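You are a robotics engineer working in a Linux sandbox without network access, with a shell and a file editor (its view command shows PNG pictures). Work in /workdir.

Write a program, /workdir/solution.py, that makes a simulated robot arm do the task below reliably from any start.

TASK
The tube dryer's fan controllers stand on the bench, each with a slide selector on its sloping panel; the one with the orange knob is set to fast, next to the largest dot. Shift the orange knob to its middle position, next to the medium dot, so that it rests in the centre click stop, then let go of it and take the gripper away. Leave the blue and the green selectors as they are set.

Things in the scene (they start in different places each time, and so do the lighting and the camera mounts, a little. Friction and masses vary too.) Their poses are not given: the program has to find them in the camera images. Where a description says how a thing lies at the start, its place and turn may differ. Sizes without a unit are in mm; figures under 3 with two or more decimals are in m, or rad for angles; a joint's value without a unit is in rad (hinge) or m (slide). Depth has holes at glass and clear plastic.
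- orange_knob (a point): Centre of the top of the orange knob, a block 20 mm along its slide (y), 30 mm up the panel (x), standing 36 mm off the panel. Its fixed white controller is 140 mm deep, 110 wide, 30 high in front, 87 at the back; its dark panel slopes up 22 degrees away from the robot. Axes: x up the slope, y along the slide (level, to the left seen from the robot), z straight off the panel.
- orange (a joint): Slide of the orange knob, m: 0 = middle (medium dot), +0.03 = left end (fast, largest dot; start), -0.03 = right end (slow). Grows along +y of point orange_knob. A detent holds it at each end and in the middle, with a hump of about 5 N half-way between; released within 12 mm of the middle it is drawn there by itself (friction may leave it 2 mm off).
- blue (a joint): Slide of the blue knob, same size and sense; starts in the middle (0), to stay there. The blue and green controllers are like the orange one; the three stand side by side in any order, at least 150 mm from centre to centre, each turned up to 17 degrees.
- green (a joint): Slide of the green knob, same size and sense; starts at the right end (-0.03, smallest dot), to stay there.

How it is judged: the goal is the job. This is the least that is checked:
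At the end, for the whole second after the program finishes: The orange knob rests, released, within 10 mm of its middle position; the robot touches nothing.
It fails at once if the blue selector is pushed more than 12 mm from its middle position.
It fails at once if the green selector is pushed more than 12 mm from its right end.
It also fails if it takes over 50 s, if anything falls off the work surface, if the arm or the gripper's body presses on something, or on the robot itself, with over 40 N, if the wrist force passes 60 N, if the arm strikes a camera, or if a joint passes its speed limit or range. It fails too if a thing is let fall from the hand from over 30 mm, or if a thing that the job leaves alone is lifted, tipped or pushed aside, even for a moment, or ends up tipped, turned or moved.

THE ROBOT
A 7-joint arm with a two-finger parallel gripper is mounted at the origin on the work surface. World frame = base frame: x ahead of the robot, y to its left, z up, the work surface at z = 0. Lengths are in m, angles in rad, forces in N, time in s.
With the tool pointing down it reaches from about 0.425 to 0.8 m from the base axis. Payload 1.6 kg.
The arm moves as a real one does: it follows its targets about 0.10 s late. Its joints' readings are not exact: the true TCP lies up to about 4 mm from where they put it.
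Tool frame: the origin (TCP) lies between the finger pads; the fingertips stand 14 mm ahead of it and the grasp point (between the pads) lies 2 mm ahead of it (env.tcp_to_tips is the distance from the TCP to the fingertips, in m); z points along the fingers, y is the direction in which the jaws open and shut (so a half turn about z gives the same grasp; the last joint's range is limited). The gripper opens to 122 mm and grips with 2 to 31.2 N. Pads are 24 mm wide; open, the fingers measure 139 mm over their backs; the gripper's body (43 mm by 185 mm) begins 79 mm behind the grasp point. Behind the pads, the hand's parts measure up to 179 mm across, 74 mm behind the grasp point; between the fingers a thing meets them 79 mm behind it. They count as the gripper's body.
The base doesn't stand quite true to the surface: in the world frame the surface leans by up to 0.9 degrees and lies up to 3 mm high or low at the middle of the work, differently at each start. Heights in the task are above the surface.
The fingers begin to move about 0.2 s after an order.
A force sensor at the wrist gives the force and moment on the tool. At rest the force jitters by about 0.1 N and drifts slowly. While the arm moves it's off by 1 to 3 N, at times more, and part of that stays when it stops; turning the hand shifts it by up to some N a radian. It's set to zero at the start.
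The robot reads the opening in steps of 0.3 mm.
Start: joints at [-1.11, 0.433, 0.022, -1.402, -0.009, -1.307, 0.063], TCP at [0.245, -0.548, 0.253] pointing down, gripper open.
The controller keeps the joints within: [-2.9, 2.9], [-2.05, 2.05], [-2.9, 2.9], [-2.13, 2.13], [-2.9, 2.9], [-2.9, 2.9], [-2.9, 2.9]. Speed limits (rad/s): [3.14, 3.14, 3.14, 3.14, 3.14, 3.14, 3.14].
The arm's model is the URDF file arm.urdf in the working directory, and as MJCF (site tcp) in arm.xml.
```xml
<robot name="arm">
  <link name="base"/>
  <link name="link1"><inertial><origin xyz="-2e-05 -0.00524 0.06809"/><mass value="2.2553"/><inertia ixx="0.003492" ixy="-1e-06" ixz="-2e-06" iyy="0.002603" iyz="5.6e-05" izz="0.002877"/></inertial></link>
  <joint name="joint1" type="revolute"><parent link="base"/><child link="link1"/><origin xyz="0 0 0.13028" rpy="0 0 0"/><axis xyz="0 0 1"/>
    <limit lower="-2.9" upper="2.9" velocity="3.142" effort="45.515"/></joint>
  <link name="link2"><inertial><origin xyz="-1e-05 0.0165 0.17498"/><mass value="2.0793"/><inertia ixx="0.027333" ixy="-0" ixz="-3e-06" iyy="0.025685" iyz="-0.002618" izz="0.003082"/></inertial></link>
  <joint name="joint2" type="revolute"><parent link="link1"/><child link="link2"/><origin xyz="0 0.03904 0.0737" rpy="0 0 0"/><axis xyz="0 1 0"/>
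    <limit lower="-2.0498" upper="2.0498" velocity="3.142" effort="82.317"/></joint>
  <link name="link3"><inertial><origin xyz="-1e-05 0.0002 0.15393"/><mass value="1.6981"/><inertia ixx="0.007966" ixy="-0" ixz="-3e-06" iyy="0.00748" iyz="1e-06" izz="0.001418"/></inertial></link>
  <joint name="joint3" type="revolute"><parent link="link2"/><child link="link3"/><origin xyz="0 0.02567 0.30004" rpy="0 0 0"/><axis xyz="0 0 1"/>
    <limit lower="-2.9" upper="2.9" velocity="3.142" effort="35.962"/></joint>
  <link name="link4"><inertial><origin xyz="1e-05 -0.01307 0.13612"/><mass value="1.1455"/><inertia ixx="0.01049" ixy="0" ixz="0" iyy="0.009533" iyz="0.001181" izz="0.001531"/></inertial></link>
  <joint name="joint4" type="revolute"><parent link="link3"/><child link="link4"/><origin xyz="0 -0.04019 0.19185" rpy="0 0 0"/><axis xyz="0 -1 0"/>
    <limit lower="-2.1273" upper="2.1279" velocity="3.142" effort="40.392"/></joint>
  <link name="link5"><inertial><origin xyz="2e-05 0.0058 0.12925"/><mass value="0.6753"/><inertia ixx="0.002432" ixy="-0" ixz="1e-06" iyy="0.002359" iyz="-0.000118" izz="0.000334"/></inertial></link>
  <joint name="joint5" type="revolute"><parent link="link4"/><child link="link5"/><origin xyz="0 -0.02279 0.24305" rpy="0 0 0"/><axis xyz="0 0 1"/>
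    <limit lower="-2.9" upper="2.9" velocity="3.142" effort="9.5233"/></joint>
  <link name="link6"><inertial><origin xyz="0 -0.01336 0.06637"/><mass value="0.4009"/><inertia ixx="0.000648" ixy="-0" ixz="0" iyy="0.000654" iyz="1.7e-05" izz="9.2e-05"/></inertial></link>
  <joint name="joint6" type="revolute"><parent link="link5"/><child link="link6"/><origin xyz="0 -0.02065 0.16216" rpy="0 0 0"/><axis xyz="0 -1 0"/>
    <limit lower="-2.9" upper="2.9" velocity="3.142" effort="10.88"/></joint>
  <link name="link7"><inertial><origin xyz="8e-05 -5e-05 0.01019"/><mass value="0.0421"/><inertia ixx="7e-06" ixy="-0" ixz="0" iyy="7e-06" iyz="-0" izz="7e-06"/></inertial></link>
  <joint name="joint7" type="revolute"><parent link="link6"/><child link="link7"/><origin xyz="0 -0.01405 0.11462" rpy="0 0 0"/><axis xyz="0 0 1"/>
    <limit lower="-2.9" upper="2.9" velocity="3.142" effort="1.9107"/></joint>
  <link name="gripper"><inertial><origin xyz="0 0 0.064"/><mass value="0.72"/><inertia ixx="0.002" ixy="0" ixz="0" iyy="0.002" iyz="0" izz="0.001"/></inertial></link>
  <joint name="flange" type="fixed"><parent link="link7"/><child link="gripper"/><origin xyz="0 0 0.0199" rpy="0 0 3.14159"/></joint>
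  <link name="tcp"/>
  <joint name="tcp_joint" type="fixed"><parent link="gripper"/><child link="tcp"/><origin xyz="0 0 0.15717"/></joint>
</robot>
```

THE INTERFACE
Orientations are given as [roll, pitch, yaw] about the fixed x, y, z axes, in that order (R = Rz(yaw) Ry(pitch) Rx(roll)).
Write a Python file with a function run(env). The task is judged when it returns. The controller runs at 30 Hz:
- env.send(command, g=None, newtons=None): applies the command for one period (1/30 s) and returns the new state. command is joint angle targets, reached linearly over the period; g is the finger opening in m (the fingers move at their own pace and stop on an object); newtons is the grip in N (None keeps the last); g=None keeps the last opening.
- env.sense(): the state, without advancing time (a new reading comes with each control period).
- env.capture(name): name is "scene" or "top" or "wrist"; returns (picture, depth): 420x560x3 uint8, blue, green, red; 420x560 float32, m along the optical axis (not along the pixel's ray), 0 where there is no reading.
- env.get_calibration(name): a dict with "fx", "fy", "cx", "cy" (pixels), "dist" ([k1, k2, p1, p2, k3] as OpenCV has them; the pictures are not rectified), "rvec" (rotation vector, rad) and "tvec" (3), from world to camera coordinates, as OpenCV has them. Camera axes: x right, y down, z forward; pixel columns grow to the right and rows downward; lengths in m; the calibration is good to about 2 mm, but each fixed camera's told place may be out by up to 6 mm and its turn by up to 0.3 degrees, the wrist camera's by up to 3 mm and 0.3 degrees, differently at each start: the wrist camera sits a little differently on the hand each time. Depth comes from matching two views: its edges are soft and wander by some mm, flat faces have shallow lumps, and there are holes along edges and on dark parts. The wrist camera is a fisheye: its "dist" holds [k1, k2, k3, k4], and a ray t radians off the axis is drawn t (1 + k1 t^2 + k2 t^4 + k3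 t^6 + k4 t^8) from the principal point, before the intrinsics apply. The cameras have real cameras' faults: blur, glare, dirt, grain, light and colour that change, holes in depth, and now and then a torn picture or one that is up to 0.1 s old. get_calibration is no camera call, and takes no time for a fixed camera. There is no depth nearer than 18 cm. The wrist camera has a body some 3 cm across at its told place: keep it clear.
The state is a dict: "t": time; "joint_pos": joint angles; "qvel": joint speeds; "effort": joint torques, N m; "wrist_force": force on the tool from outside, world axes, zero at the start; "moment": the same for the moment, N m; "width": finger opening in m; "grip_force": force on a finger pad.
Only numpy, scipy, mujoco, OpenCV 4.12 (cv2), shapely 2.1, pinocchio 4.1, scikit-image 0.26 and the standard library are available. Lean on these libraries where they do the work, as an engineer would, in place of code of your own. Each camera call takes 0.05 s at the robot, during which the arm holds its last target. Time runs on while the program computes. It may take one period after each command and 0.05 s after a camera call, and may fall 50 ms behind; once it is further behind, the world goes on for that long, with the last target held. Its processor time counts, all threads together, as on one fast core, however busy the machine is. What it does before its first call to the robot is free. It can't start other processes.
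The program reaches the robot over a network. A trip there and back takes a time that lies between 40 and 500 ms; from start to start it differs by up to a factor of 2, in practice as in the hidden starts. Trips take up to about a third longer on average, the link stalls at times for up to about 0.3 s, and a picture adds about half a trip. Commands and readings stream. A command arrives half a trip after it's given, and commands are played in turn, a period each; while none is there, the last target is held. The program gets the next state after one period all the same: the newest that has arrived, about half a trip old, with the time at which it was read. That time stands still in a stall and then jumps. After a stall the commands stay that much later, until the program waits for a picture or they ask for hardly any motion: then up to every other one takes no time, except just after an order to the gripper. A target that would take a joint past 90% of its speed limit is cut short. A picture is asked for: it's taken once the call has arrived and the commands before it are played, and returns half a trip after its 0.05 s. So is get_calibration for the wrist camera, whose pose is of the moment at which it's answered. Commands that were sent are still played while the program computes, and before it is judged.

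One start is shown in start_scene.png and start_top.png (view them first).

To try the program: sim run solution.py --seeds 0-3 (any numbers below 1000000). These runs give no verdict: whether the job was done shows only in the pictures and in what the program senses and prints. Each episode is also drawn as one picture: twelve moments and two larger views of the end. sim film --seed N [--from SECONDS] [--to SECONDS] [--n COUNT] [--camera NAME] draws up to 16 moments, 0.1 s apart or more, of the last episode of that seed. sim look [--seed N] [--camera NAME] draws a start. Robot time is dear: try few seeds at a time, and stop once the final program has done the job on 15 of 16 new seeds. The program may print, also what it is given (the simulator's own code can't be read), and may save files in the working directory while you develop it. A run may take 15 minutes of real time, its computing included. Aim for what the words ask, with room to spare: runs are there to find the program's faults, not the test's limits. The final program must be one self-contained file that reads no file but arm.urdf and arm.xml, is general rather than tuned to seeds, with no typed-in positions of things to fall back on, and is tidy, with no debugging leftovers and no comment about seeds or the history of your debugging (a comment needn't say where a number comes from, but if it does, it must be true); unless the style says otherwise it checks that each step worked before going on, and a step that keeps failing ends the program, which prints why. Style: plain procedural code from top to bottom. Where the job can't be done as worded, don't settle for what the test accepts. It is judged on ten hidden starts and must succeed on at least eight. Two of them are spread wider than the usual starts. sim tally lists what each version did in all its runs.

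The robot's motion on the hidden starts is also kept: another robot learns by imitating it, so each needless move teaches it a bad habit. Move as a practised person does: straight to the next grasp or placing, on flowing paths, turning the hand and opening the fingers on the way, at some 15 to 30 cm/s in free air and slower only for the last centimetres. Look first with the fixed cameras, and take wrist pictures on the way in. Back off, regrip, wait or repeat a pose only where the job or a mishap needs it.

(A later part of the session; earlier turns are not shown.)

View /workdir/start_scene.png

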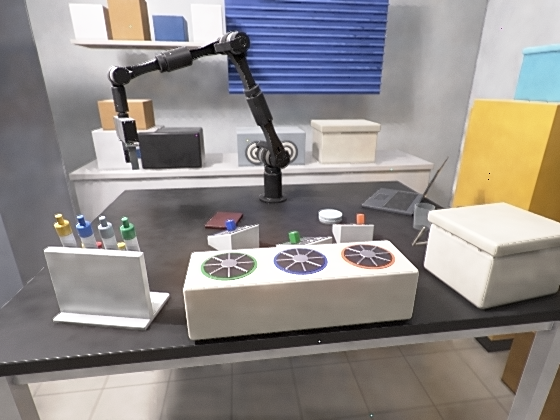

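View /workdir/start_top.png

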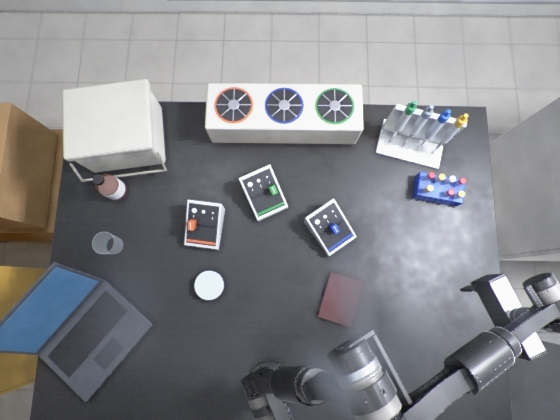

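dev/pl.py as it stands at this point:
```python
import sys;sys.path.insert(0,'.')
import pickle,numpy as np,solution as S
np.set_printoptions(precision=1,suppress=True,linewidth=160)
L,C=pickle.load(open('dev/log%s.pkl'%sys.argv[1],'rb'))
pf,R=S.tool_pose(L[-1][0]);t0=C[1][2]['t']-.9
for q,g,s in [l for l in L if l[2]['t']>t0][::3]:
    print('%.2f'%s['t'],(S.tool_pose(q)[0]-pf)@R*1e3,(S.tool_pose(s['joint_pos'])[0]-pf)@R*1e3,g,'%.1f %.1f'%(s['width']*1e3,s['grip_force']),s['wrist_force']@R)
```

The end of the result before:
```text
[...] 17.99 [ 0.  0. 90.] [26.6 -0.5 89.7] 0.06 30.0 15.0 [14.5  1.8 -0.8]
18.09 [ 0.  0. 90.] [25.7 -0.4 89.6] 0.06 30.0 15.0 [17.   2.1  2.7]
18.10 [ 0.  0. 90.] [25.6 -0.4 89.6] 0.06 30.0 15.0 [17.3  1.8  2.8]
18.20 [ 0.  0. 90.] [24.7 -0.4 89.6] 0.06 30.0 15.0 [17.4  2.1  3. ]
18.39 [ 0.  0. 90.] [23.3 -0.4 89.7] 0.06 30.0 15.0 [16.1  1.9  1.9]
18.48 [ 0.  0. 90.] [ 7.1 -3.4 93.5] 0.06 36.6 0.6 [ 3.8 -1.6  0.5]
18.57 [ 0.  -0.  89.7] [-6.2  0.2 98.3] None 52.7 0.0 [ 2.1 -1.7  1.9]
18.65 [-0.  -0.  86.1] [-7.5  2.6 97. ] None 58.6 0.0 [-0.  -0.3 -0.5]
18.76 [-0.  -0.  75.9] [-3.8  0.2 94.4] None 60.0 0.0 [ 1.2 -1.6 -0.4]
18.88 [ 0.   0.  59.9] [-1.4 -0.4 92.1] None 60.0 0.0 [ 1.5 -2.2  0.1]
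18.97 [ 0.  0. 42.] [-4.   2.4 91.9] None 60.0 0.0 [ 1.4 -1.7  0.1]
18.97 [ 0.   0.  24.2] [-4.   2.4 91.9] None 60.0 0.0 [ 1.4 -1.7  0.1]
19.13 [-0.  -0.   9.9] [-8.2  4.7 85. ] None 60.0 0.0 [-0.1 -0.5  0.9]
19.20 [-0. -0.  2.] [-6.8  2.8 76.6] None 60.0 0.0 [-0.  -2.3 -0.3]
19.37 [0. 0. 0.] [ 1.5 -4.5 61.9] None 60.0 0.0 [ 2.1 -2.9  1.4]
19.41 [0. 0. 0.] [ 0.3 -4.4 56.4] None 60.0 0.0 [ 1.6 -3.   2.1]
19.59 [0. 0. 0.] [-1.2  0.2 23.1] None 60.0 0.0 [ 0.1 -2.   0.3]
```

```bash
cd /workdir; sim film --seed 1 --from 6 --to 9 --n 12 --camera wrist; sim film --seed 1 --from 6 --to 9 --n 6; cat > dev/pl2.py <<'E'
import sys;sys.path.insert(0,'.')
import pickle,numpy as np,solution as S
np.set_printoptions(precision=2,suppress=True,linewidth=200)
L,C=pickle.load(open('dev/log%s.pkl'%sys.argv[1],'rb'))
a,b=map(float,sys.argv[2:4])
M=[l for l in L if a<l[2]['t']<b];q0=M[0][0];e0=M[0][2]['effort'];R=S.tool_pose(q0)[1]
for q,g,s in M[::3]: print('%.2f'%s['t'],((q-q0)*1e3).round(0),((s['joint_pos']-q0)*1e3).round(0),(s['effort']-e0).round(1),(s['wrist_force']@R).round(0),s['moment']@R)
E
python dev/pl2.py 15832 6.3 8.3; python dev/pl2.py 37699 7.7 9.4
```

View /workdir/pics/film_13_1.png

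```text
picture: /workdir/pics/part_0_1.png
picture: /workdir/pics/part_1_1.png
6.33 [0. 0. 0. 0. 0. 0. 0.] [ 1. -0. -0. -0. -1.  1.  1.] [0. 0. 0. 0. 0. 0. 0.] [-1. -6. -3.] [-0.61 -0.25 -0.07]
6.42 [-0.  0.  0.  0.  0. -0. -0.] [ 1.  0. -1.  1. -4.  2.  6.] [-0.  -0.2  0.3 -0.3  0.2 -0.5  0. ] [ 1. -2. -0.] [-0.27 -0.33  0.03]
6.55 [-4.  2.  0.  3.  1. -2. -4.] [ 0.  0. -1.  1. -3.  1.  4.] [-0.1 -0.2  0.5 -0.3  0.1 -0.8 -0. ] [ 1. -3. -0.] [-0.11 -0.23 -0.02]
6.65 [-13.   6.   0.  11.   3.  -8. -13.] [ 0.  0. -1.  1. -2.  1.  4.] [-0.1 -0.2  0.7 -0.3  0.1 -0.9  0. ] [ 1. -2.  1.] [-0.25 -0.23 -0.03]
6.75 [-24.  11.   0.  20.   4. -15. -24.] [ 0.  0. -1.  1. -1.  1.  4.] [-0.1 -0.2  0.9 -0.3  0.1 -0.9  0. ] [ 1. -2.  1.] [-0.27 -0.21 -0.03]
6.85 [-34.  17.   0.  30.   6. -22. -35.] [ 0.  0. -1.  1. -1.  1.  4.] [-0.2 -0.1  1.1 -0.2  0.1 -0.9  0. ] [ 1. -2.  1.] [-0.29 -0.21 -0.04]
6.95 [-44.  22.   0.  38.   7. -28. -44.] [ 0.  0. -1.  1. -0. -0.  2.] [-2.3 -0.1  1.3 -0.3  0.1 -0.9 -0. ] [ 1. -2.  0.] [-0.24 -0.21 -0.03]
7.06 [-50.  25.   0.  44.   8. -32. -50.] [-2.  2. -1.  4.  2. -6. -2.] [-3.4  1.2  1.6  0.3 -0.  -0.4 -0.1] [ 0. -4. -4.] [ 0.1  -0.34  0.02]
7.14 [-53.  27.   0.  47.   8. -34. -53.] [ -7.   4.  -0.   9.  11. -15. -12.] [-3.5  2.7  1.7  1.3 -0.2  0.5 -0. ] [-0. -8. -9.] [ 0.82 -0.52 -0.01]
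7.23 [-53.  27.   0.  47.   9. -34. -53.] [-10.   7.  -0.  15.  13. -26. -19.] [-4.3  4.5  1.7  2.4 -0.2  1.3 -0.1] [ -3. -10. -14.] [ 1.22 -0.85  0.05]
7.34 [-53.  27.   0.  47.   9. -34. -53.] [-17.  11.   2.  22.  18. -40. -29.] [-6.4  5.3  0.8  3.  -0.6  2.3 -0.1] [ -2. -15. -20.] [ 2.25 -0.78  0.04]
7.44 [-53.  27.   0.  47.   9. -34. -53.] [-24.  14.   4.  28.  21. -51. -38.] [-7.5  6.3  0.2  3.9 -0.9  3.1 -0.1] [ -2. -18. -24.] [ 2.91 -0.87  0.06]
7.50 [-53.  27.   0.  47.   9. -34. -53.] [-27.  16.   5.  32.  22. -56. -42.] [-7.9  6.6 -0.1  4.2 -1.   3.4 -0.1] [ -2. -19. -25.] [ 3.11 -0.92  0.06]
7.60 [-53.  27.   0.  47.   9. -34. -53.] [-31.  18.   5.  35.  23. -61. -46.] [-8.   6.7 -0.1  4.5 -1.   3.6 -0.1] [ -3. -20. -25.] [ 3.22 -0.99  0.07]
7.74 [-53.  27.   0.  47.   9. -34. -53.] [-33.  19.   5.  37.  22. -61. -48.] [-7.4  6.4 -0.   4.4 -0.9  3.4 -0.1] [ -3. -18. -25.] [ 2.93 -1.02  0.07]
7.84 [-53.  27.   0.  47.   9. -34. -53.] [-34.  19.   5.  37.  22. -60. -48.] [-6.9  6.  -0.   4.2 -0.9  3.4 -0.1] [ -3. -18. -24.] [ 2.7  -1.04  0.07]
7.94 [-53.  27.   0.  47.   9. -34. -53.] [-34.  21.   5.  37.  20. -53. -51.] [-7.   2.8 -0.   4.2 -0.9  3.  -0. ] [ -1. -12.  -9.] [ 1.53 -0.76 -0.03]
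8.05 [-53.  27.   0.  47.   9. -34. -53.] [-38.  26.   3.  42.  13. -38. -55.] [-3.3 -1.3 -0.1  1.2 -0.7  0.4  0. ] [-1. -6.  0.] [ 0.15 -0.35 -0.08]
8.15 [-54.  23.   0.  47.   6. -38. -51.] [-42.  27.   3.  46.   9. -36. -63.] [-3.5 -0.8 -0.5  0.6 -0.7  0.3  0.2] [ 1. -4. -0.] [ 0.16 -0.28 -0.08]
8.25 [-57.   8.   0.  46.  -2. -52. -43.] [-45.  28.   3.  46.  18. -37. -55.] [-3.7 -1.1 -1.   1.1 -0.7  0.6  0.2] [ 0. -6.  0.] [ 0.42 -0.25 -0.08]
7.72 [0. 0. 0. 0. 0. 0. 0.] [ 2. -0. -0.  0. -0. -0.  0.] [0. 0. 0. 0. 0. 0. 0.] [ 0. -2.  1.] [ 0.14 -0.08 -0.  ]
7.83 [-1. -2.  0. -3. -1.  2. -0.] [ 1. -0. -0.  0.  0.  0. -0.] [ 0.   0.2  0.1  0.   0.  -0.   0. ] [ 1. -2. -0.] [ 0.23  0.01 -0.01]
7.97 [ -5.  -7.   0. -13.  -3.   7.  -0.] [ 2. -0. -0.  0. -0. -0.  0.] [ 0.  -0.2  0.2 -0.   0.   0.   0. ] [ 1. -2. -1.] [ 0.16 -0.05 -0.01]
8.07 [-10. -15.   0. -28.  -6.  16.  -0.] [ 2. -0. -0.  0. -0. -0.  0.] [ 0.   0.2  0.3 -0.   0.  -0.   0. ] [ 1. -2. -2.] [ 0.2  -0.05 -0.01]
8.18 [-16. -23.   0. -44.  -9.  24.  -0.] [ 2. -0. -0. -0. -0.  0.  0.] [-0.7 -0.6  0.4 -0.3 -0.1  0.   0. ] [ 0. -2. -2.] [ 0.15  0.   -0.01]
8.28 [-21. -30.   0. -58. -12.  32.  -1.] [ 2. -1. -0. -1. -2.  2.  2.] [-2.4 -4.5  0.4 -1.   0.2 -0.  -0. ] [ 1. -1. -4.] [ 0.07 -0.01  0.  ]
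8.36 [-25. -35.   0. -67. -14.  37.  -1.] [ 1. -2. -0. -5. -4.  7.  4.] [-3.7 -8.5  0.5 -2.6  0.5 -0.1 -0.1] [  1.  -1. -10.] [ 0.02 -0.   -0.01]
8.47 [-26. -37.   0. -72. -15.  40.  -1.] [ -2.  -7.   1. -16.  -7.  25.   6.] [-4.5 -8.9  0.5 -3.7  0.5 -1.  -0.1] [ 5.  1. -7.] [-0.03  0.5  -0.01]
8.55 [-26. -37.   0. -72. -15.  40.  -1.] [ -5. -12.   2. -26. -11.  40.   8.] [ -5.  -10.5  -0.1  -4.8   0.6  -2.1  -0.1] [10.  2. -3.] [-0.24  1.2  -0.  ]
8.66 [-26. -37.   0. -72. -15.  40.  -1.] [-10. -18.   4. -38. -15.  57.  10.] [ -5.5 -12.8  -0.9  -5.8   0.7  -3.3  -0.1] [15.  3.  2.] [-0.47  1.94 -0.  ]
8.76 [-26. -37.   0. -72. -15.  40.  -1.] [-13. -22.   6. -45. -17.  66.  10.] [ -5.8 -14.8  -1.3  -5.8   0.6  -3.7  -0.1] [17.  3.  5.] [-0.44  2.18 -0.01]
8.88 [-26. -37.   0. -72. -15.  40.  -1.] [-15. -24.   7. -50. -18.  71.  10.] [ -5.8 -14.8  -1.5  -6.3   0.6  -3.9  -0.1] [18.  4.  5.] [-0.46  2.32 -0.01]
8.97 [-26. -37.   0. -72. -15.  40.  -1.] [-16. -25.   7. -51. -19.  71.  11.] [ -5.8 -14.6  -1.4  -6.2   0.6  -3.7  -0.1] [17.  3.  5.] [-0.47  2.27  0.01]
9.08 [-26. -37.   0. -72. -15.  40.  -1.] [-16. -25.   6. -52. -19.  70.  10.] [ -5.6 -14.1  -1.4  -5.9   0.6  -3.7  -0.1] [16.  3.  4.] [-0.46  2.15  0.  ]
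9.17 [-26. -37.   0. -72. -15.  40.  -1.] [-22. -27.   2. -67. -17.  40.  17.] [ -1.7 -12.6  -0.3  -1.3   0.6  -0.2  -0.1] [-4. -1.  1.] [ 0.2  -0.23  0.18]
9.22 [-26. -39.   0. -72. -14.  38.  -2.] [-30. -26.   2. -74. -16.  40.  13.] [ -1.3 -15.6  -0.9   1.4   0.4  -0.3  -0.1] [-1. -1.  3.] [ 0.07 -0.17  0.14]
9.31 [-23. -47.   0. -71.  -9.  29.  -6.] [-33. -29.  -2. -74. -16.  40.  10.] [ -0.2 -13.1   0.8  -0.    0.4  -0.3  -0.1] [-0. -0. -1.] [ 0.07 -0.08  0.07]
```

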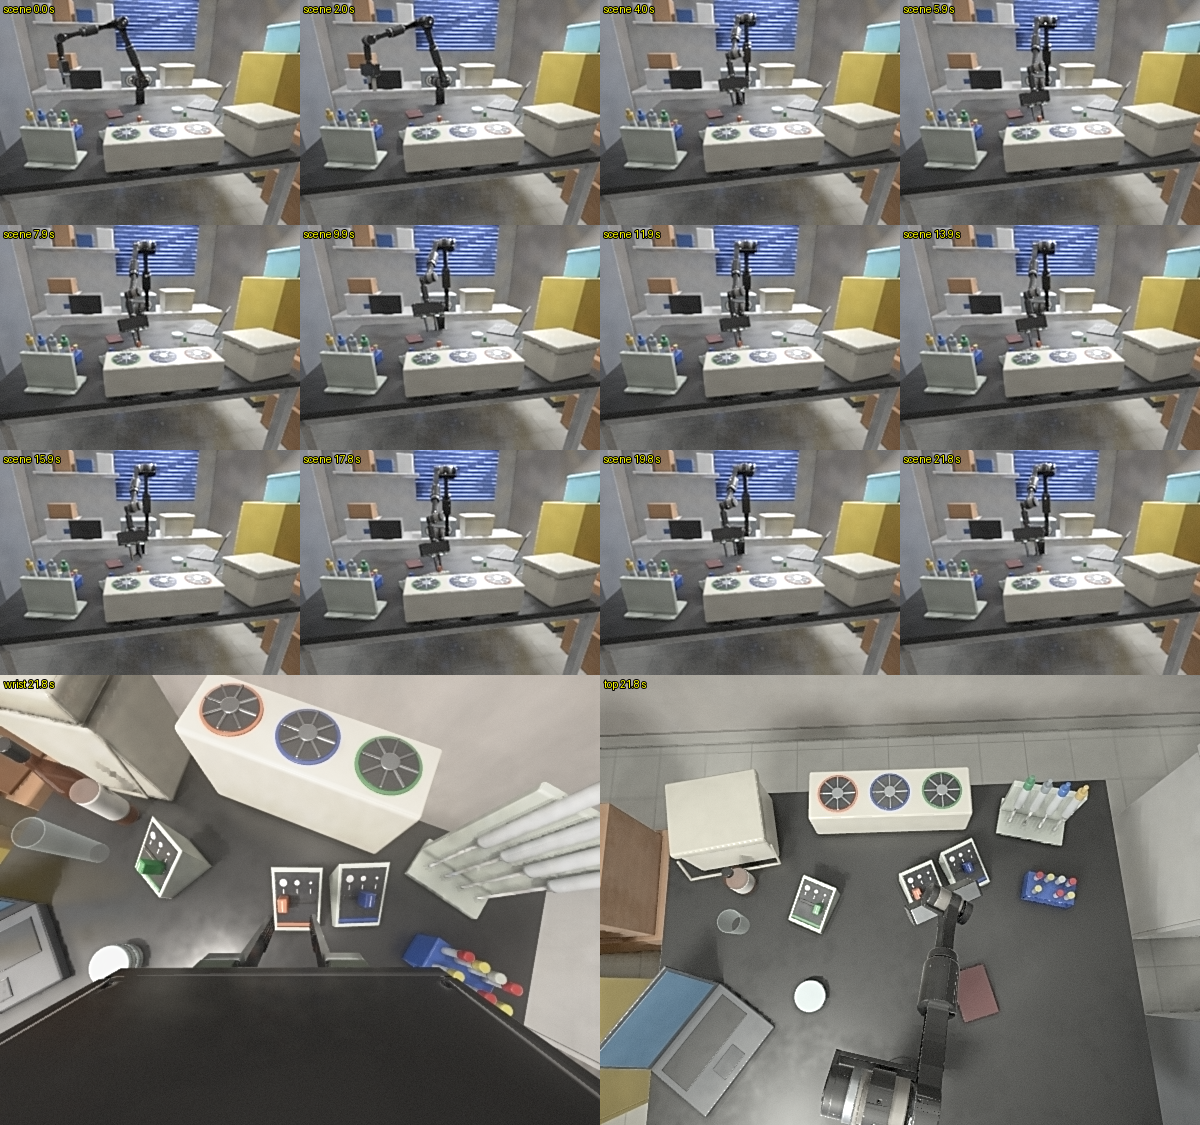

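View /workdir/pics/part_0_1.png

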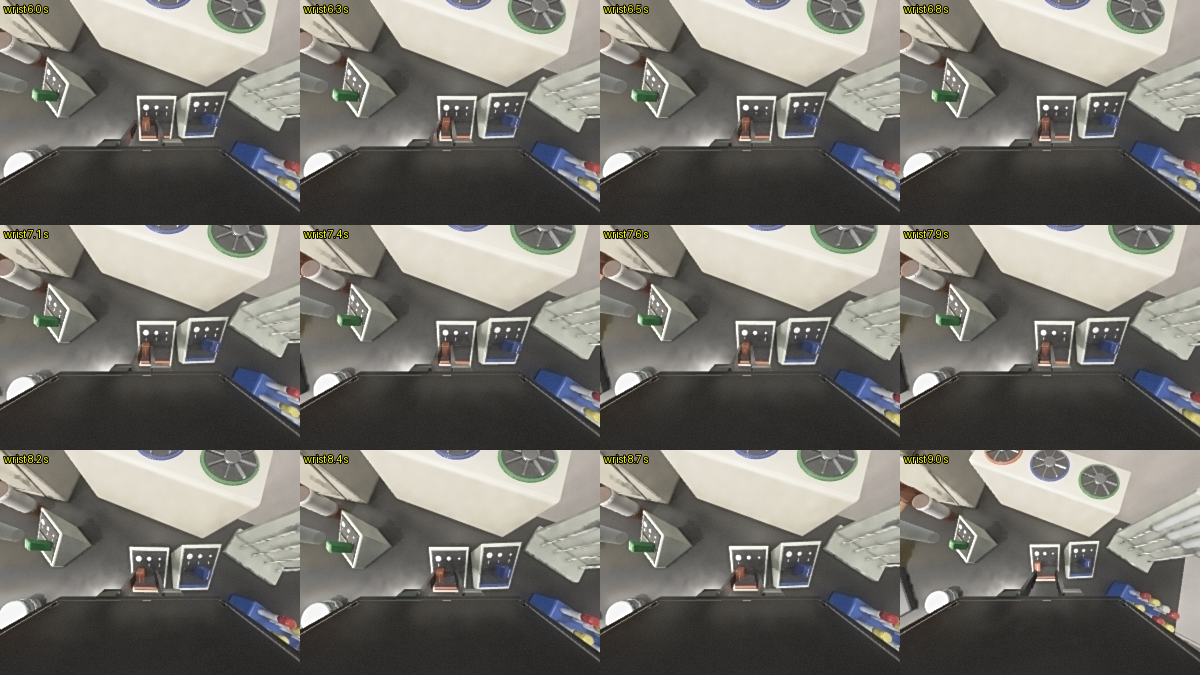

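```bash
cd /workdir; python - <<'E'
import pickle,cv2,numpy as np
rows=[]
for k in (15832,37699,6378):
    L,C=pickle.load(open('dev/log%d.pkl'%k,'rb'))
    rows.append(np.hstack([cv2.resize(c[1][0][140:290,210:370],None,fx=3,fy=3,interpolation=cv2.INTER_CUBIC) for c in C if c[0]=='wrist']))
cv2.imwrite('dev/w.png',np.vstack(rows))
E
python dev/pl.py 6378 | head -60
```

View /workdir/dev/w.png

```text
3.14 [ -5.8 -21.7  -0.2] [  0.   35.7 -12.3] 0.05 49.9 0.0 [-2.2 -0.5  0.3]
3.24 [ -6.1 -24.2   0.2] [ 0.  13.5 -9. ] 0.05 49.9 0.0 [-0.3  1.   0.7]
3.33 [ -6.1 -24.6   0.3] [-0.6 -1.9 -6.7] 0.05 49.9 0.0 [-0.8  0.6 -0.3]
3.42 [ -6.1 -24.6   0.3] [ -1.6 -14.5  -4.7] None 49.9 0.0 [-1.6 -1.7  0.3]
3.52 [ -6.1 -24.6   0.3] [ -3.6 -19.7  -2.5] None 49.9 0.0 [-1.3 -0.3  0.8]
4.16 [ -5.9 -24.7   1.6] [ -6.  -25.    0.1] None 49.9 0.0 [-1.1 -0.2  0.6]
4.28 [ -4.8 -25.3   9.6] [ -6.  -24.9   0.1] None 49.9 0.0 [-1.  -0.2  0.4]
4.38 [ -3.1 -26.4  24.2] [ -6.  -24.9   0.1] None 49.9 0.0 [-1.2 -0.1  0.4]
4.46 [ -1.7 -27.1  40.2] [ -6.  -24.9   0.1] None 49.9 0.0 [-1.5 -0.3  0.5]
4.58 [ -1.3 -27.4  56. ] [ -6.  -24.8   0.3] None 49.9 0.0 [-1.4 -0.5  0.2]
4.67 [ -1.3 -27.4  70.2] [ -5.4 -24.8   2.2] None 49.9 0.0 [-1.2 -0.4 -0.2]
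4.76 [ -1.3 -27.4  81.1] [ -3.8 -25.2  10.8] None 49.9 0.0 [-1.  -0.4  0.7]
4.84 [ -1.3 -27.4  88. ] [ -2.9 -25.5  23.7] None 49.9 0.0 [-1.1 -1.   2.3]
4.94 [ -1.3 -27.4  91.1] [ -1.7 -26.   39.7] None 49.9 0.0 [-2.2 -0.3  1.4]
5.03 [ -1.3 -27.4  91.7] [ -1.4 -26.2  52.8] None 49.9 0.0 [0.4 0.3 1.1]
5.12 [ -1.3 -27.4  91.7] [ -1.3 -26.7  67. ] 0.0 49.9 0.0 [-0.3  0.6  0.8]
5.28 [ -1.3 -27.4  91.7] [ -1.3 -27.   82.6] 0.0 49.9 0.0 [-0.7 -0.1  1.4]
5.38 [ -1.3 -27.4  91.7] [ -1.3 -27.   88.3] 0.0 49.9 0.0 [-0.7  0.2  0.6]
5.47 [ -1.3 -27.4  91.7] [ -1.2 -27.   90.6] 0.0 49.9 0.0 [-1.  -0.   0.9]
5.55 [ -1.3 -27.4  91.7] [ -1.1 -27.   91.1] 0.0 49.9 0.0 [-0.6  0.3  0.7]
5.66 [ -1.3 -27.4  91.7] [ -1.1 -27.1  91.4] 0.0 49.2 0.0 [-0.9  0.1  0.5]
5.76 [ -1.3 -27.4  91.7] [ -1.1 -27.4  91.5] 0.0 34.9 0.0 [-0.6 -0.   0.2]
5.88 [ -1.3 -27.4  91.7] [ -1.1 -27.4  91.6] None 19.9 15.0 [-0.8 -0.2  0.3]
5.97 [ -1.3 -26.3  91.7] [ -1.1 -27.4  91.6] None 19.9 15.0 [-0.8 -0.   0.3]
6.07 [ -1.3 -22.3  91.7] [ -1.1 -27.5  91.6] None 19.9 15.0 [-1.   0.1  0.2]
6.17 [ -1.3 -16.4  91.7] [ -1.1 -27.5  91.6] None 19.9 15.0 [-0.9 -0.  -0. ]
6.28 [ -1.3 -10.4  91.7] [ -1.1 -27.5  91.6] None 19.9 15.0 [-0.9  0.1  0. ]
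6.38 [-1.4 -4.7 91.7] [ -1.1 -27.5  91.6] None 19.9 15.0 [-1.1 -0.4 -0.7]
6.47 [-1.4 -0.7 91.7] [ -1.2 -27.3  91.7] None 19.9 15.0 [-1.5 -3.7 -4.2]
6.55 [-1.4  1.1 91.7] [ -1.2 -26.8  91.7] None 19.9 15.0 [-1.3 -8.2 -7.2]
6.67 [-1.4  1.3 91.7] [ -1.1 -25.8  91.8] None 19.9 15.0 [ -1.1 -13.2  -8.4]
6.77 [-1.4  1.3 91.7] [ -1.1 -24.9  91.8] 0.05 19.9 15.0 [ -1.2 -15.7  -9.4]
6.84 [-1.4  1.3 91.7] [ -1.1 -24.1  91.8] 0.05 19.9 15.0 [ -2.4 -17.1  -9.4]
6.94 [-1.4  1.3 91.7] [ -1.1 -23.   91.8] 0.05 19.9 15.0 [ -2.7 -17.9  -9.9]
7.05 [-1.4  1.3 91.7] [ -1.1 -21.8  91.8] 0.05 19.9 15.0 [ -2.4 -16.9  -9.8]
7.15 [-1.4  1.3 91.7] [ -1.1 -21.   91.8] 0.05 19.9 15.0 [ -1.8 -15.8  -8.8]
7.25 [-1.4  1.3 91.7] [ -1.  -16.4  91.9] 0.05 27.9 5.9 [ -0.5 -11.   -6. ]
7.32 [-1.4  1.3 90.9] [ -1.  -10.6  92. ] None 39.8 2.5 [-1.7 -4.4 -4.5]
7.46 [-1.4  1.3 85.2] [-1.  -5.7 92.3] None 49.6 2.6 [-0.5 -5.  -3.1]
7.52 [-1.4  1.3 72.9] [-1.  -5.4 92.3] None 49.9 2.8 [-0.3 -5.7 -3.1]
7.58 [-1.4  1.3 55.7] [-1.  -5.3 92.3] None 49.9 3.3 [-0.3 -6.2 -3.5]
7.76 [-1.4  1.4 37.7] [-1.  -5.1 92.3] None 49.9 3.3 [-0.1 -6.4 -1.5]
7.83 [-1.4  1.4 20.6] [-1.1 -5.1 92.2] None 49.9 3.0 [ 2.1 -5.8  4.7]
7.97 [-1.4  1.4  8.3] [-4.8 -5.  85.2] None 49.9 2.9 [-0.5 -6.   6.5]
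8.07 [-1.4  1.4  2.6] [-6.2 -4.5 69.3] None 49.9 2.5 [-0.2 -5.   5.5]
8.17 [-1.4  1.4  1.8] [-4.4  4.  49.5] None 49.9 0.0 [-0.8  1.7  0. ]
8.27 [-1.4  1.4  1.8] [-5.9 10.2 32. ] None 49.9 0.0 [-2.7  0.3 -0.7]
8.29 [-1.4  1.4  1.8] [-5.7 10.5 28.3] None 49.9 0.0 [-2.3 -0.3 -1.4]
8.95 [-1.3  0.4  3.1] [-1.6  1.3  2. ] None 49.9 0.0 [-1.1 -0.3  0.6]
9.07 [-1.  -5.7 10.7] [-1.5  1.3  1.9] None 49.9 0.0 [-0.9 -0.4  0.8]
9.18 [ -0.6 -15.5  24.7] [-1.4  1.2  1.8] None 49.9 0.0 [-1.1 -0.2  0.6]
9.28 [ -0.2 -23.   40. ] [-1.4  1.1  1.8] None 49.9 0.0 [-1.3  0.   0.8]
9.37 [ -0.  -25.6  55.2] [-0.6  0.6  1.8] None 49.9 0.0 [-2.1 -0.1  0.8]
9.45 [ -0.  -25.6  69. ] [ 1.3 -0.8  4. ] None 49.9 0.0 [-1.5  0.8 -0.8]
9.54 [ -0.  -25.5  79.7] [-0.1 -5.7 14.2] None 49.9 0.0 [-1.3  0.9 -0.7]
9.64 [ -0.  -25.5  86.5] [  1.6 -18.5  29.1] None 49.9 0.0 [-1.1 -1.6  0.5]
9.77 [ -0.  -25.5  89.7] [  3.  -28.3  47.9] None 49.9 0.0 [-0.4 -1.2 -0.2]
9.82 [ -0.  -25.5  90.4] [  2.3 -27.1  55.2] None 49.9 0.0 [-1.  -0.5  0.3]
9.92 [ -0.  -25.5  90.4] [  2.2 -25.5  68. ] 0.0 49.9 0.0 [-1.   0.2  0.2]
10.02 [ -0.  -25.5  90.4] [  1.6 -25.1  78.5] 0.0 49.9 0.0 [-1.2 -0.7  1.6]
```

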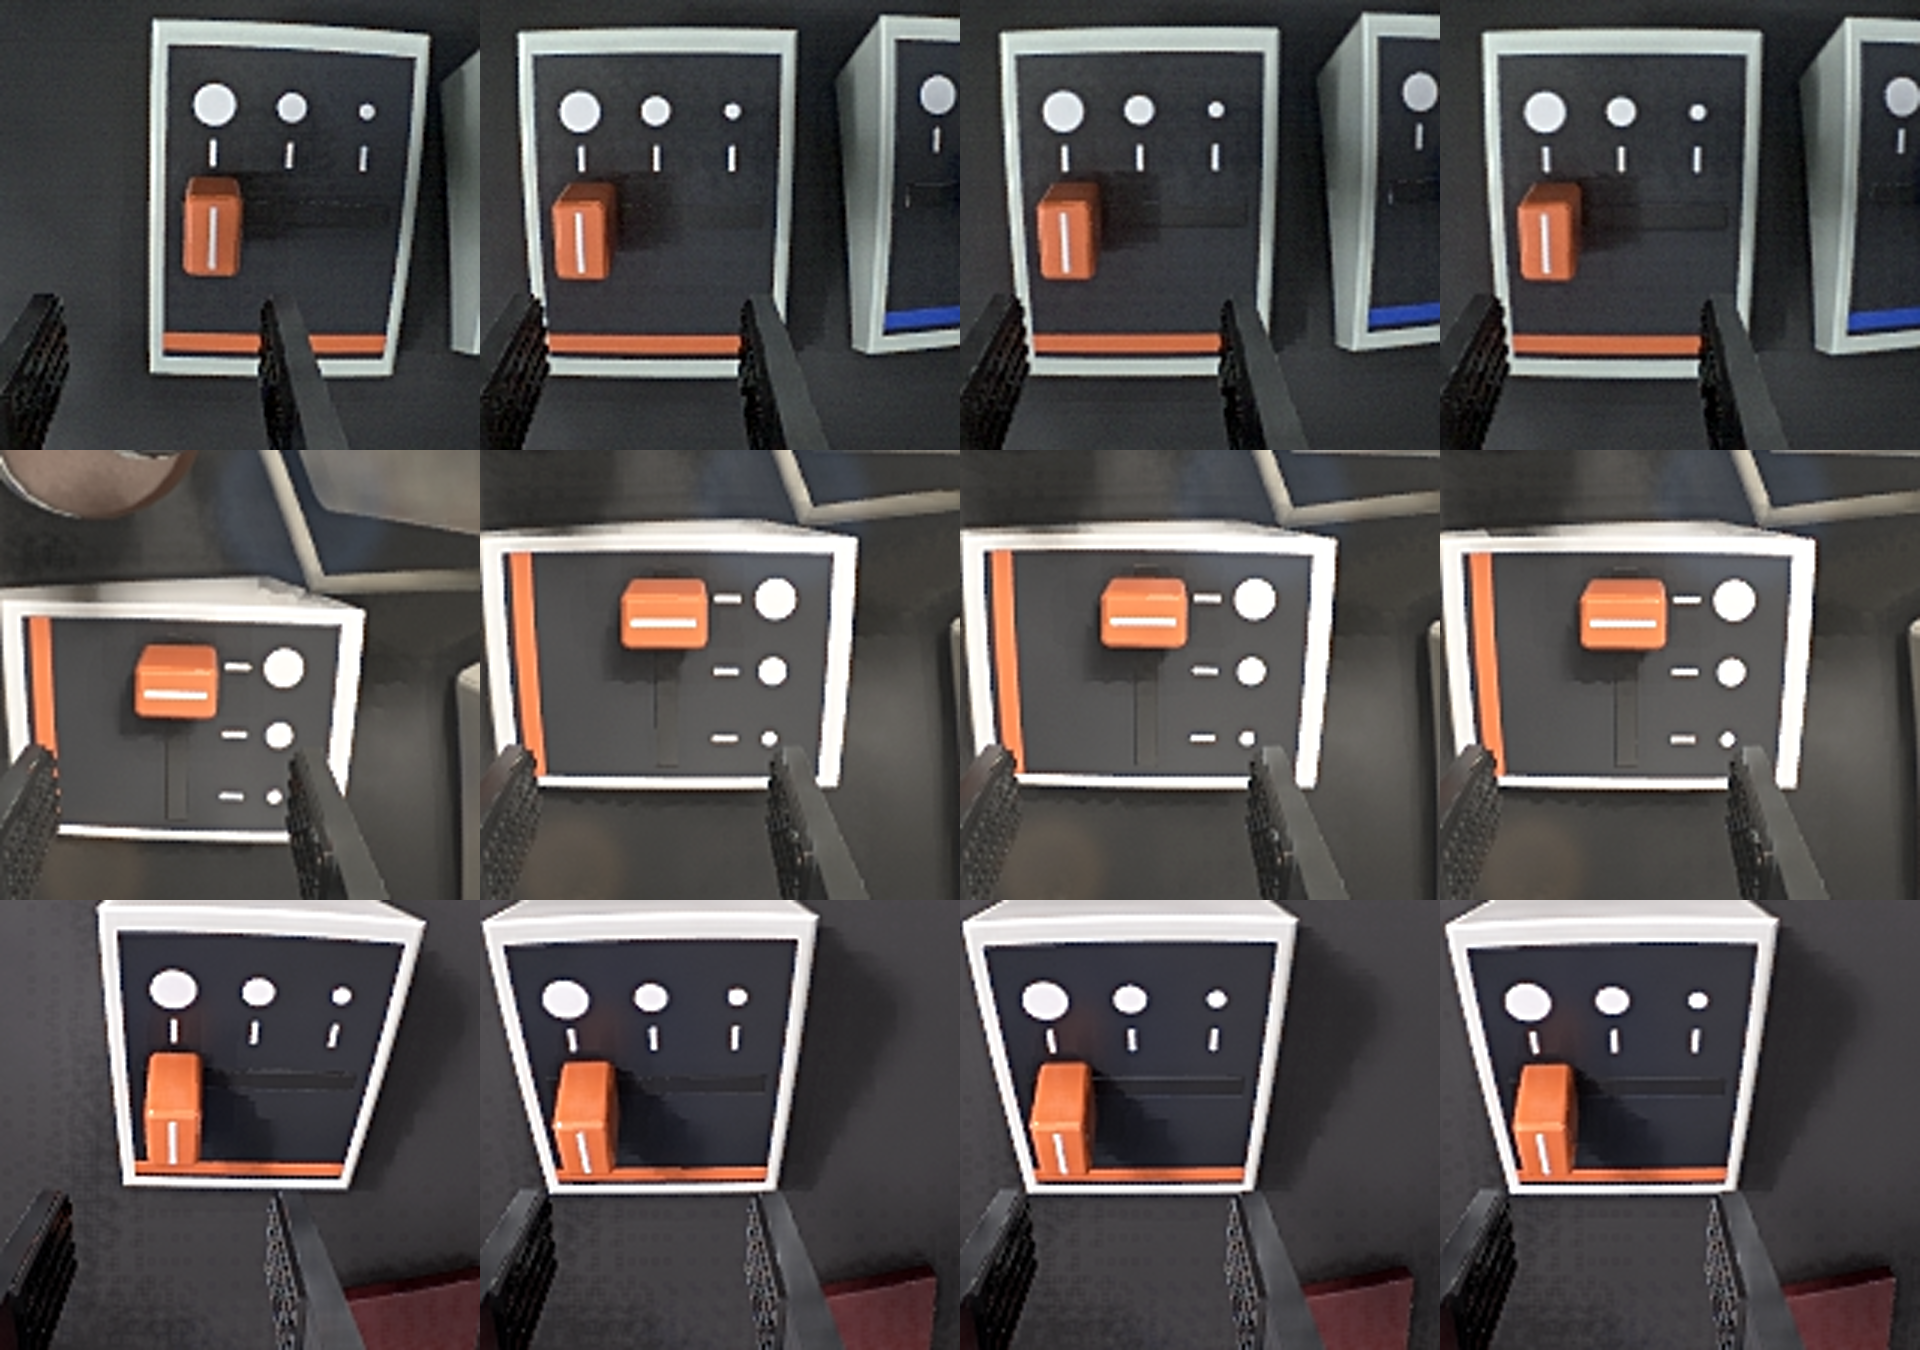

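```bash
cd /workdir; cat > dev/exp.py <<'E'

def run(env):
    np.set_printoptions(precision=1,suppress=True,linewidth=160)
    panel, slide, scene = look_from_top(env)
    camera = wrist_camera(env)
    q = env.sense()["joint_pos"]
    grip = choose_grip(panel, slide, scene, camera, q)
    q, _ = follow(env, swing_path(q, reach(hover_pose(panel, slide, grip), q)), .05)
    panel, slide = look_from_wrist(env, q, camera, panel)
    q,_=follow(env,line_path(q, grasp_pose(panel, slide, grip), 0.16, 0.3, 0.6))
    if MODE=='grip': pinch(env,q,.02); goal=0
    else: follow(env,[q]*30,.026); goal=-.003
    A=sloped_axes(panel[1]);f0=env.sense()['wrist_force']
    path=line_path(q, grasp_pose(panel, goal, grip), 0.04, 0.3, 0.3)
    L=[]
    for i,q in enumerate(path+[path[-1]]*110):
        s=env.send(q);L.append((q,s))
        if i%5==0: print('%.2f'%s['t'],(tool_pose(q)[0]-panel[0])@A*1e3,(tool_pose(s['joint_pos'])[0]-panel[0])@A*1e3,'%.1f %.1f'%(s['width']*1e3,s['grip_force']),(s['wrist_force']-f0)@A)
    import pickle;pickle.dump(L,open('/workdir/dev/exp_%s.pkl'%MODE,'wb'))
    release(env,q,.05)
    p,r=tool_pose(q)
    q, _ = follow(env, line_path(q, (p - HOVER * r[:, 2], r), 0.18, 0.4, 0.4))
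    for i in range(4): print(look_from_wrist(env, q, camera, panel)[1],env.sense()['t'])
E
for m in grip push; do (cat solution.py; echo "MODE='$m'"; cat dev/exp.py) > dev/t.py; sim run dev/t.py --seeds 3; done
```

```text
seed 3: ran (16.32 s)
  peaks (forces smoothed over 0.04 s; joint_speed as a share of its limit): {'wrist_N': 22.01, 'joint_speed': 0.19}
  printed:
    5.83 [ 0. 29. 27.] [ 0.1 28.4 27.1] 19.9 15.0 [-0.6  5.4 -0.5]
    5.98 [-0.  26.7 27. ] [ 0.1 28.4 27.1] 19.9 15.0 [-0.9  5.8  0.2]
    6.15 [-0.  20.3 27. ] [ 0.1 28.4 27.1] 19.9 15.0 [-0.9  5.7  0.1]
    6.33 [-0.  13.7 27. ] [ 0.1 28.4 27.1] 19.9 15.0 [-0.6  5.9  1.2]
    6.49 [-0.  7. 27.] [ 0.1 28.2 27.1] 19.9 15.0 [ 1.1 10.5  5.3]
    6.63 [-0.   1.3 27. ] [ 0.  27.5 27. ] 19.9 15.0 [ 2.9 17.3  7.4]
    6.79 [-0.  0. 27.] [ 0.1 26.4 27. ] 19.9 15.0 [ 2.3 21.1  6.4]
    6.96 [-0.  0. 27.] [ 0.1 25.  26.9] 19.9 15.0 [ 2.2 25.3  7.6]
    7.13 [-0.  0. 27.] [ 0.1 23.2 26.9] 19.9 15.0 [ 2.2 25.5  7.8]
    7.28 [-0.  0. 27.] [ 0.  21.8 26.9] 19.9 15.0 [ 2.4 23.4  7.9]
    7.47 [-0.  0. 27.] [ 0.  20.3 26.9] 19.9 15.0 [ 2.2 22.   7.2]
    7.57 [-0.  0. 27.] [ 0.  19.7 26.9] 19.9 15.0 [ 2.1 21.1  6.8]
    7.78 [-0.  0. 27.] [ 0.  18.3 26.9] 19.9 14.9 [ 2.2 19.7  6.6]
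    7.98 [-0.  0. 27.] [ 0.  17.2 26.9] 19.9 14.9 [ 2.3 18.7  6.3]
    8.15 [-0.  0. 27.] [ 0.  16.3 26.9] 19.9 14.9 [ 2.3 17.8  6.1]
    8.28 [-0.  0. 27.] [ 0.  15.6 26.9] 19.9 14.9 [ 2.  17.5  6.1]
    8.49 [-0.  0. 27.] [ 0.  14.5 26.9] 19.9 14.9 [ 2.  16.1  5.6]
    8.62 [-0.  0. 27.] [ 0.  13.8 26.9] 19.9 14.9 [ 2.  15.8  5.5]
    8.80 [-0.  0. 27.] [-0.  12.9 26.9] 19.9 14.9 [ 1.7 15.1  5.6]
    8.97 [-0.  0. 27.] [-0.  12.  26.9] 19.9 14.9 [ 2.  14.1  5.1]
    9.16 [-0.  0. 27.] [-0.  11.  26.9] 19.9 14.9 [ 1.8 13.7  5.3]
    9.32 [-0.  0. 27.] [-0.  10.2 26.9] 19.9 14.9 [ 1.3 12.9  5.4]
    9.47 [-0.  0. 27.] [-0.   9.4 26.9] 19.9 14.9 [ 1.4 12.5  5.5]
    9.62 [-0.  0. 27.] [-0.   8.6 26.9] 19.9 14.9 [ 1.5 12.2  5.3]
    9.78 [-0.  0. 27.] [-0.1  7.8 26.9] 19.9 14.9 [ 1.5 11.6  5.4]
    9.93 [-0.  0. 27.] [-0.1  7.  26.9] 19.9 14.9 [ 1.3 10.6  5.3]
    10.12 [-0.  0. 27.] [-0.1  6.1 26.9] 19.9 14.9 [ 1.7 10.4  4.6]
    10.28 [-0.  0. 27.] [-0.1  5.5 26.9] 19.9 15.0 [1.8 9.1 4.3]
    10.47 [-0.  0. 27.] [-0.1  4.6 26.9] 19.9 15.0 [ 0.9 10.5  4.4]
    0.0010000000000000356 12.7417
    0.0010000000000000356 13.45
    0.0005000000000000351 14.1083
    0.0010000000000000356 14.8833
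seed 3 drawn, picture: /workdir/pics/film_14_3.png
1 run
seed 3: ran (16.39 s)
  peaks (forces smoothed over 0.04 s; joint_speed as a share of its limit): {'wrist_N': 17.83, 'joint_speed': 0.19}
  printed:
    6.08 [ 0. 29. 27.] [ 0. 29. 27.] 26.2 0.0 [-0.2  0.  -0.2]
    6.25 [-0.  26.7 27. ] [ 0. 29. 27.] 25.8 0.0 [-0.1 -0.1  0. ]
    6.42 [-0.  20.3 27. ] [ 0. 29. 27.] 25.8 0.0 [-0.   0.  -0.1]
    6.57 [-0.  13.7 27. ] [-0.  29.  26.9] 25.8 0.0 [0.1 0.3 0.1]
    6.76 [-0.  7. 27.] [-0.9 25.3 26.7] 26.2 1.5 [1.1 2.5 1.2]
    6.89 [-0.   0.4 27. ] [-1.  24.6 26.7] 26.2 3.5 [0.8 7.9 2.4]
    7.07 [-0.  -2.9 27. ] [-1.  22.9 26.6] 26.2 5.7 [ 1.6 11.8  3.9]
    7.23 [-0. -3. 27.] [-1.  20.9 26.5] 26.2 7.3 [ 2.4 15.   3.4]
    7.38 [-0. -3. 27.] [-1.  18.8 26.4] 26.2 8.3 [ 1.7 17.2  4.6]
    7.52 [-0. -3. 27.] [-1.  17.1 26.4] 26.2 7.9 [ 1.9 16.3  3.8]
    7.74 [-0. -3. 27.] [-1.  14.6 26.5] 26.2 6.6 [ 1.9 13.4  3.5]
    7.88 [-0. -3. 27.] [-1.  13.1 26.5] 26.2 5.8 [ 2.  12.   3.5]
    8.09 [-0. -3. 27.] [-1.  11.  26.5] 26.2 4.8 [ 1.8 10.2  3.2]
    8.25 [-0. -3. 27.] [-1.   9.3 26.5] 26.2 4.0 [1.1 8.7 2.8]
    8.34 [-0. -3. 27.] [-1.   8.3 26.5] 26.2 3.6 [1.2 7.2 3. ]
    8.56 [-0. -3. 27.] [-1.   5.9 26.5] 26.2 2.6 [1.2 5.8 2.3]
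    8.74 [-0. -3. 27.] [-1.   3.9 26.5] 26.2 2.3 [0.8 5.6 2.5]
    8.90 [-0. -3. 27.] [-1.   2.  26.6] 26.2 2.2 [0.6 4.9 1.7]
    9.09 [-0. -3. 27.] [-1.  -0.1 26.6] 26.2 2.2 [0.5 5.3 1.2]
    9.26 [-0. -3. 27.] [-1.  -1.6 26.6] 26.2 2.2 [-0.3  5.1  0.9]
    9.40 [-0. -3. 27.] [-1.  -2.6 26.7] 26.2 2.1 [-0.7  4.6  0.3]
    9.56 [-0. -3. 27.] [-1.  -3.5 26.7] 26.2 1.9 [-0.5  3.8  0. ]
    9.75 [-0. -3. 27.] [-0.9 -4.3 26.7] 26.2 1.7 [-0.6  3.7 -0.6]
    9.87 [-0. -3. 27.] [-0.9 -4.6 26.7] 26.2 1.6 [-1.1  3.6 -0.8]
    10.06 [-0. -3. 27.] [-0.9 -5.  26.7] 26.2 1.5 [-1.1  3.5 -1. ]
    10.22 [-0. -3. 27.] [-0.9 -5.3 26.7] 26.2 1.4 [-1.1  3.1 -1.1]
    10.38 [-0. -3. 27.] [-0.9 -5.5 26.7] 26.2 1.4 [-1.3  3.  -1.2]
    10.56 [-0. -3. 27.] [-0.9 -5.6 26.7] 26.2 1.3 [-1.3  3.1 -1.3]
    10.75 [-0. -3. 27.] [-0.9 -5.7 26.7] 26.2 1.3 [-1.2  2.8 -1.5]
    -0.000749999999999966 12.9333
    -0.000749999999999966 13.5833
    -0.0009999999999999662 14.25
    -0.0012499999999999664 14.9167
seed 3 drawn, picture: /workdir/pics/film_15_3.png
1 run
```

```bash
cd /workdir; cat > dev/k.py <<'E'
import sys;sys.path.insert(0,'.')
import pickle,numpy as np,solution as S,mujoco
np.set_printoptions(precision=2,suppress=True,linewidth=200)
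X=[];Y=[]
def add(q,s,s0):
    S.tool_pose(s['joint_pos']);mujoco.mj_comPos(S.MODEL,S.DATA);J=np.zeros((6,7));mujoco.mj_jacSite(S.MODEL,S.DATA,J[:3],J[3:],0)
    X.append(s['joint_pos']-q);Y.append(J[:3].T@(s['wrist_force']-s0['wrist_force']))
for k,a,b,t0 in((15832,7.5,7.9,6.6),(15832,12.7,13.1,11.9),(37699,8.8,9.1,7.9),(37699,13.5,13.7,12.6),(6378,6.9,7.2,6.1)):
    L,C=pickle.load(open('dev/log%d.pkl'%k,'rb'));s0=[l for l in L if l[2]['t']>t0][0][2]
    for q,g,s in L:
        if a<s['t']<b: add(q,s,s0)
    print(X[-1]*1e3,Y[-1])
L=pickle.load(open('dev/exp_grip.pkl','rb'))
for q,s in L[45:]: add(q,s,L[8][1])
X=np.array(X);Y=np.array(Y);print((Y*Y).sum(0)/(X*Y).sum(0))
L,C=pickle.load(open('dev/log6378.pkl','rb'));print([c[0] for c in C])
c=pickle.load(open('dev/p6378.pkl','rb'))['top'][1]
v=S.make_view(*C[0][1],S.pixel_rays(c),*S.camera_pose(c))
for sp in S.orange_spots(v): print(sp,S.fit_panel(S.crop_view(v,sp,.16),sp,.008))
E
python dev/k.py
```

```text
[ 18.92  -7.5    4.43  -9.45  13.14 -25.4    5.22] [ 3.64 -8.91  2.37 -3.16  0.87 -4.28 -0.  ]
[ 17.5   -7.84   6.1  -10.29   8.08 -19.62   5.07] [ 5.45 -9.2   4.44 -0.87  1.45 -3.47 -0.  ]
[10.21 12.19  6.45 20.25 -3.77 30.54 11.55] [ 3.59 -0.52  4.21  7.82 -0.8   4.67  0.  ]
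[ 9.88 11.7   6.16 19.65 -1.84 29.07 13.09] [ 3.67 -1.02  4.01  6.53 -0.53  3.87 -0.  ]
[20.76 -3.03 13.29 -2.97 25.38 -7.97  7.92] [ 7.77 -2.48  7.59  0.58  3.94 -0.63  0.  ]
[ 344.26 1131.42  521.78  448.75  155.52  163.55    0.  ]
['top', 'wrist', 'wrist', 'wrist', 'wrist']
[ 0.78 -0.07  0.09] None
[ 0.41 -0.1   0.04] (array([ 0.46, -0.1 ,  0.06]), np.float64(0.04863396370376412))
[ 0.46 -0.07  0.08] (array([ 0.46, -0.1 ,  0.06]), np.float64(0.038144871495344464))
[0.78 0.11 0.1 ] None
[ 0.49 -0.57  0.09] None
[ 0.54 -0.51  0.08] None
[ 0.5  -0.47  0.09] None
```

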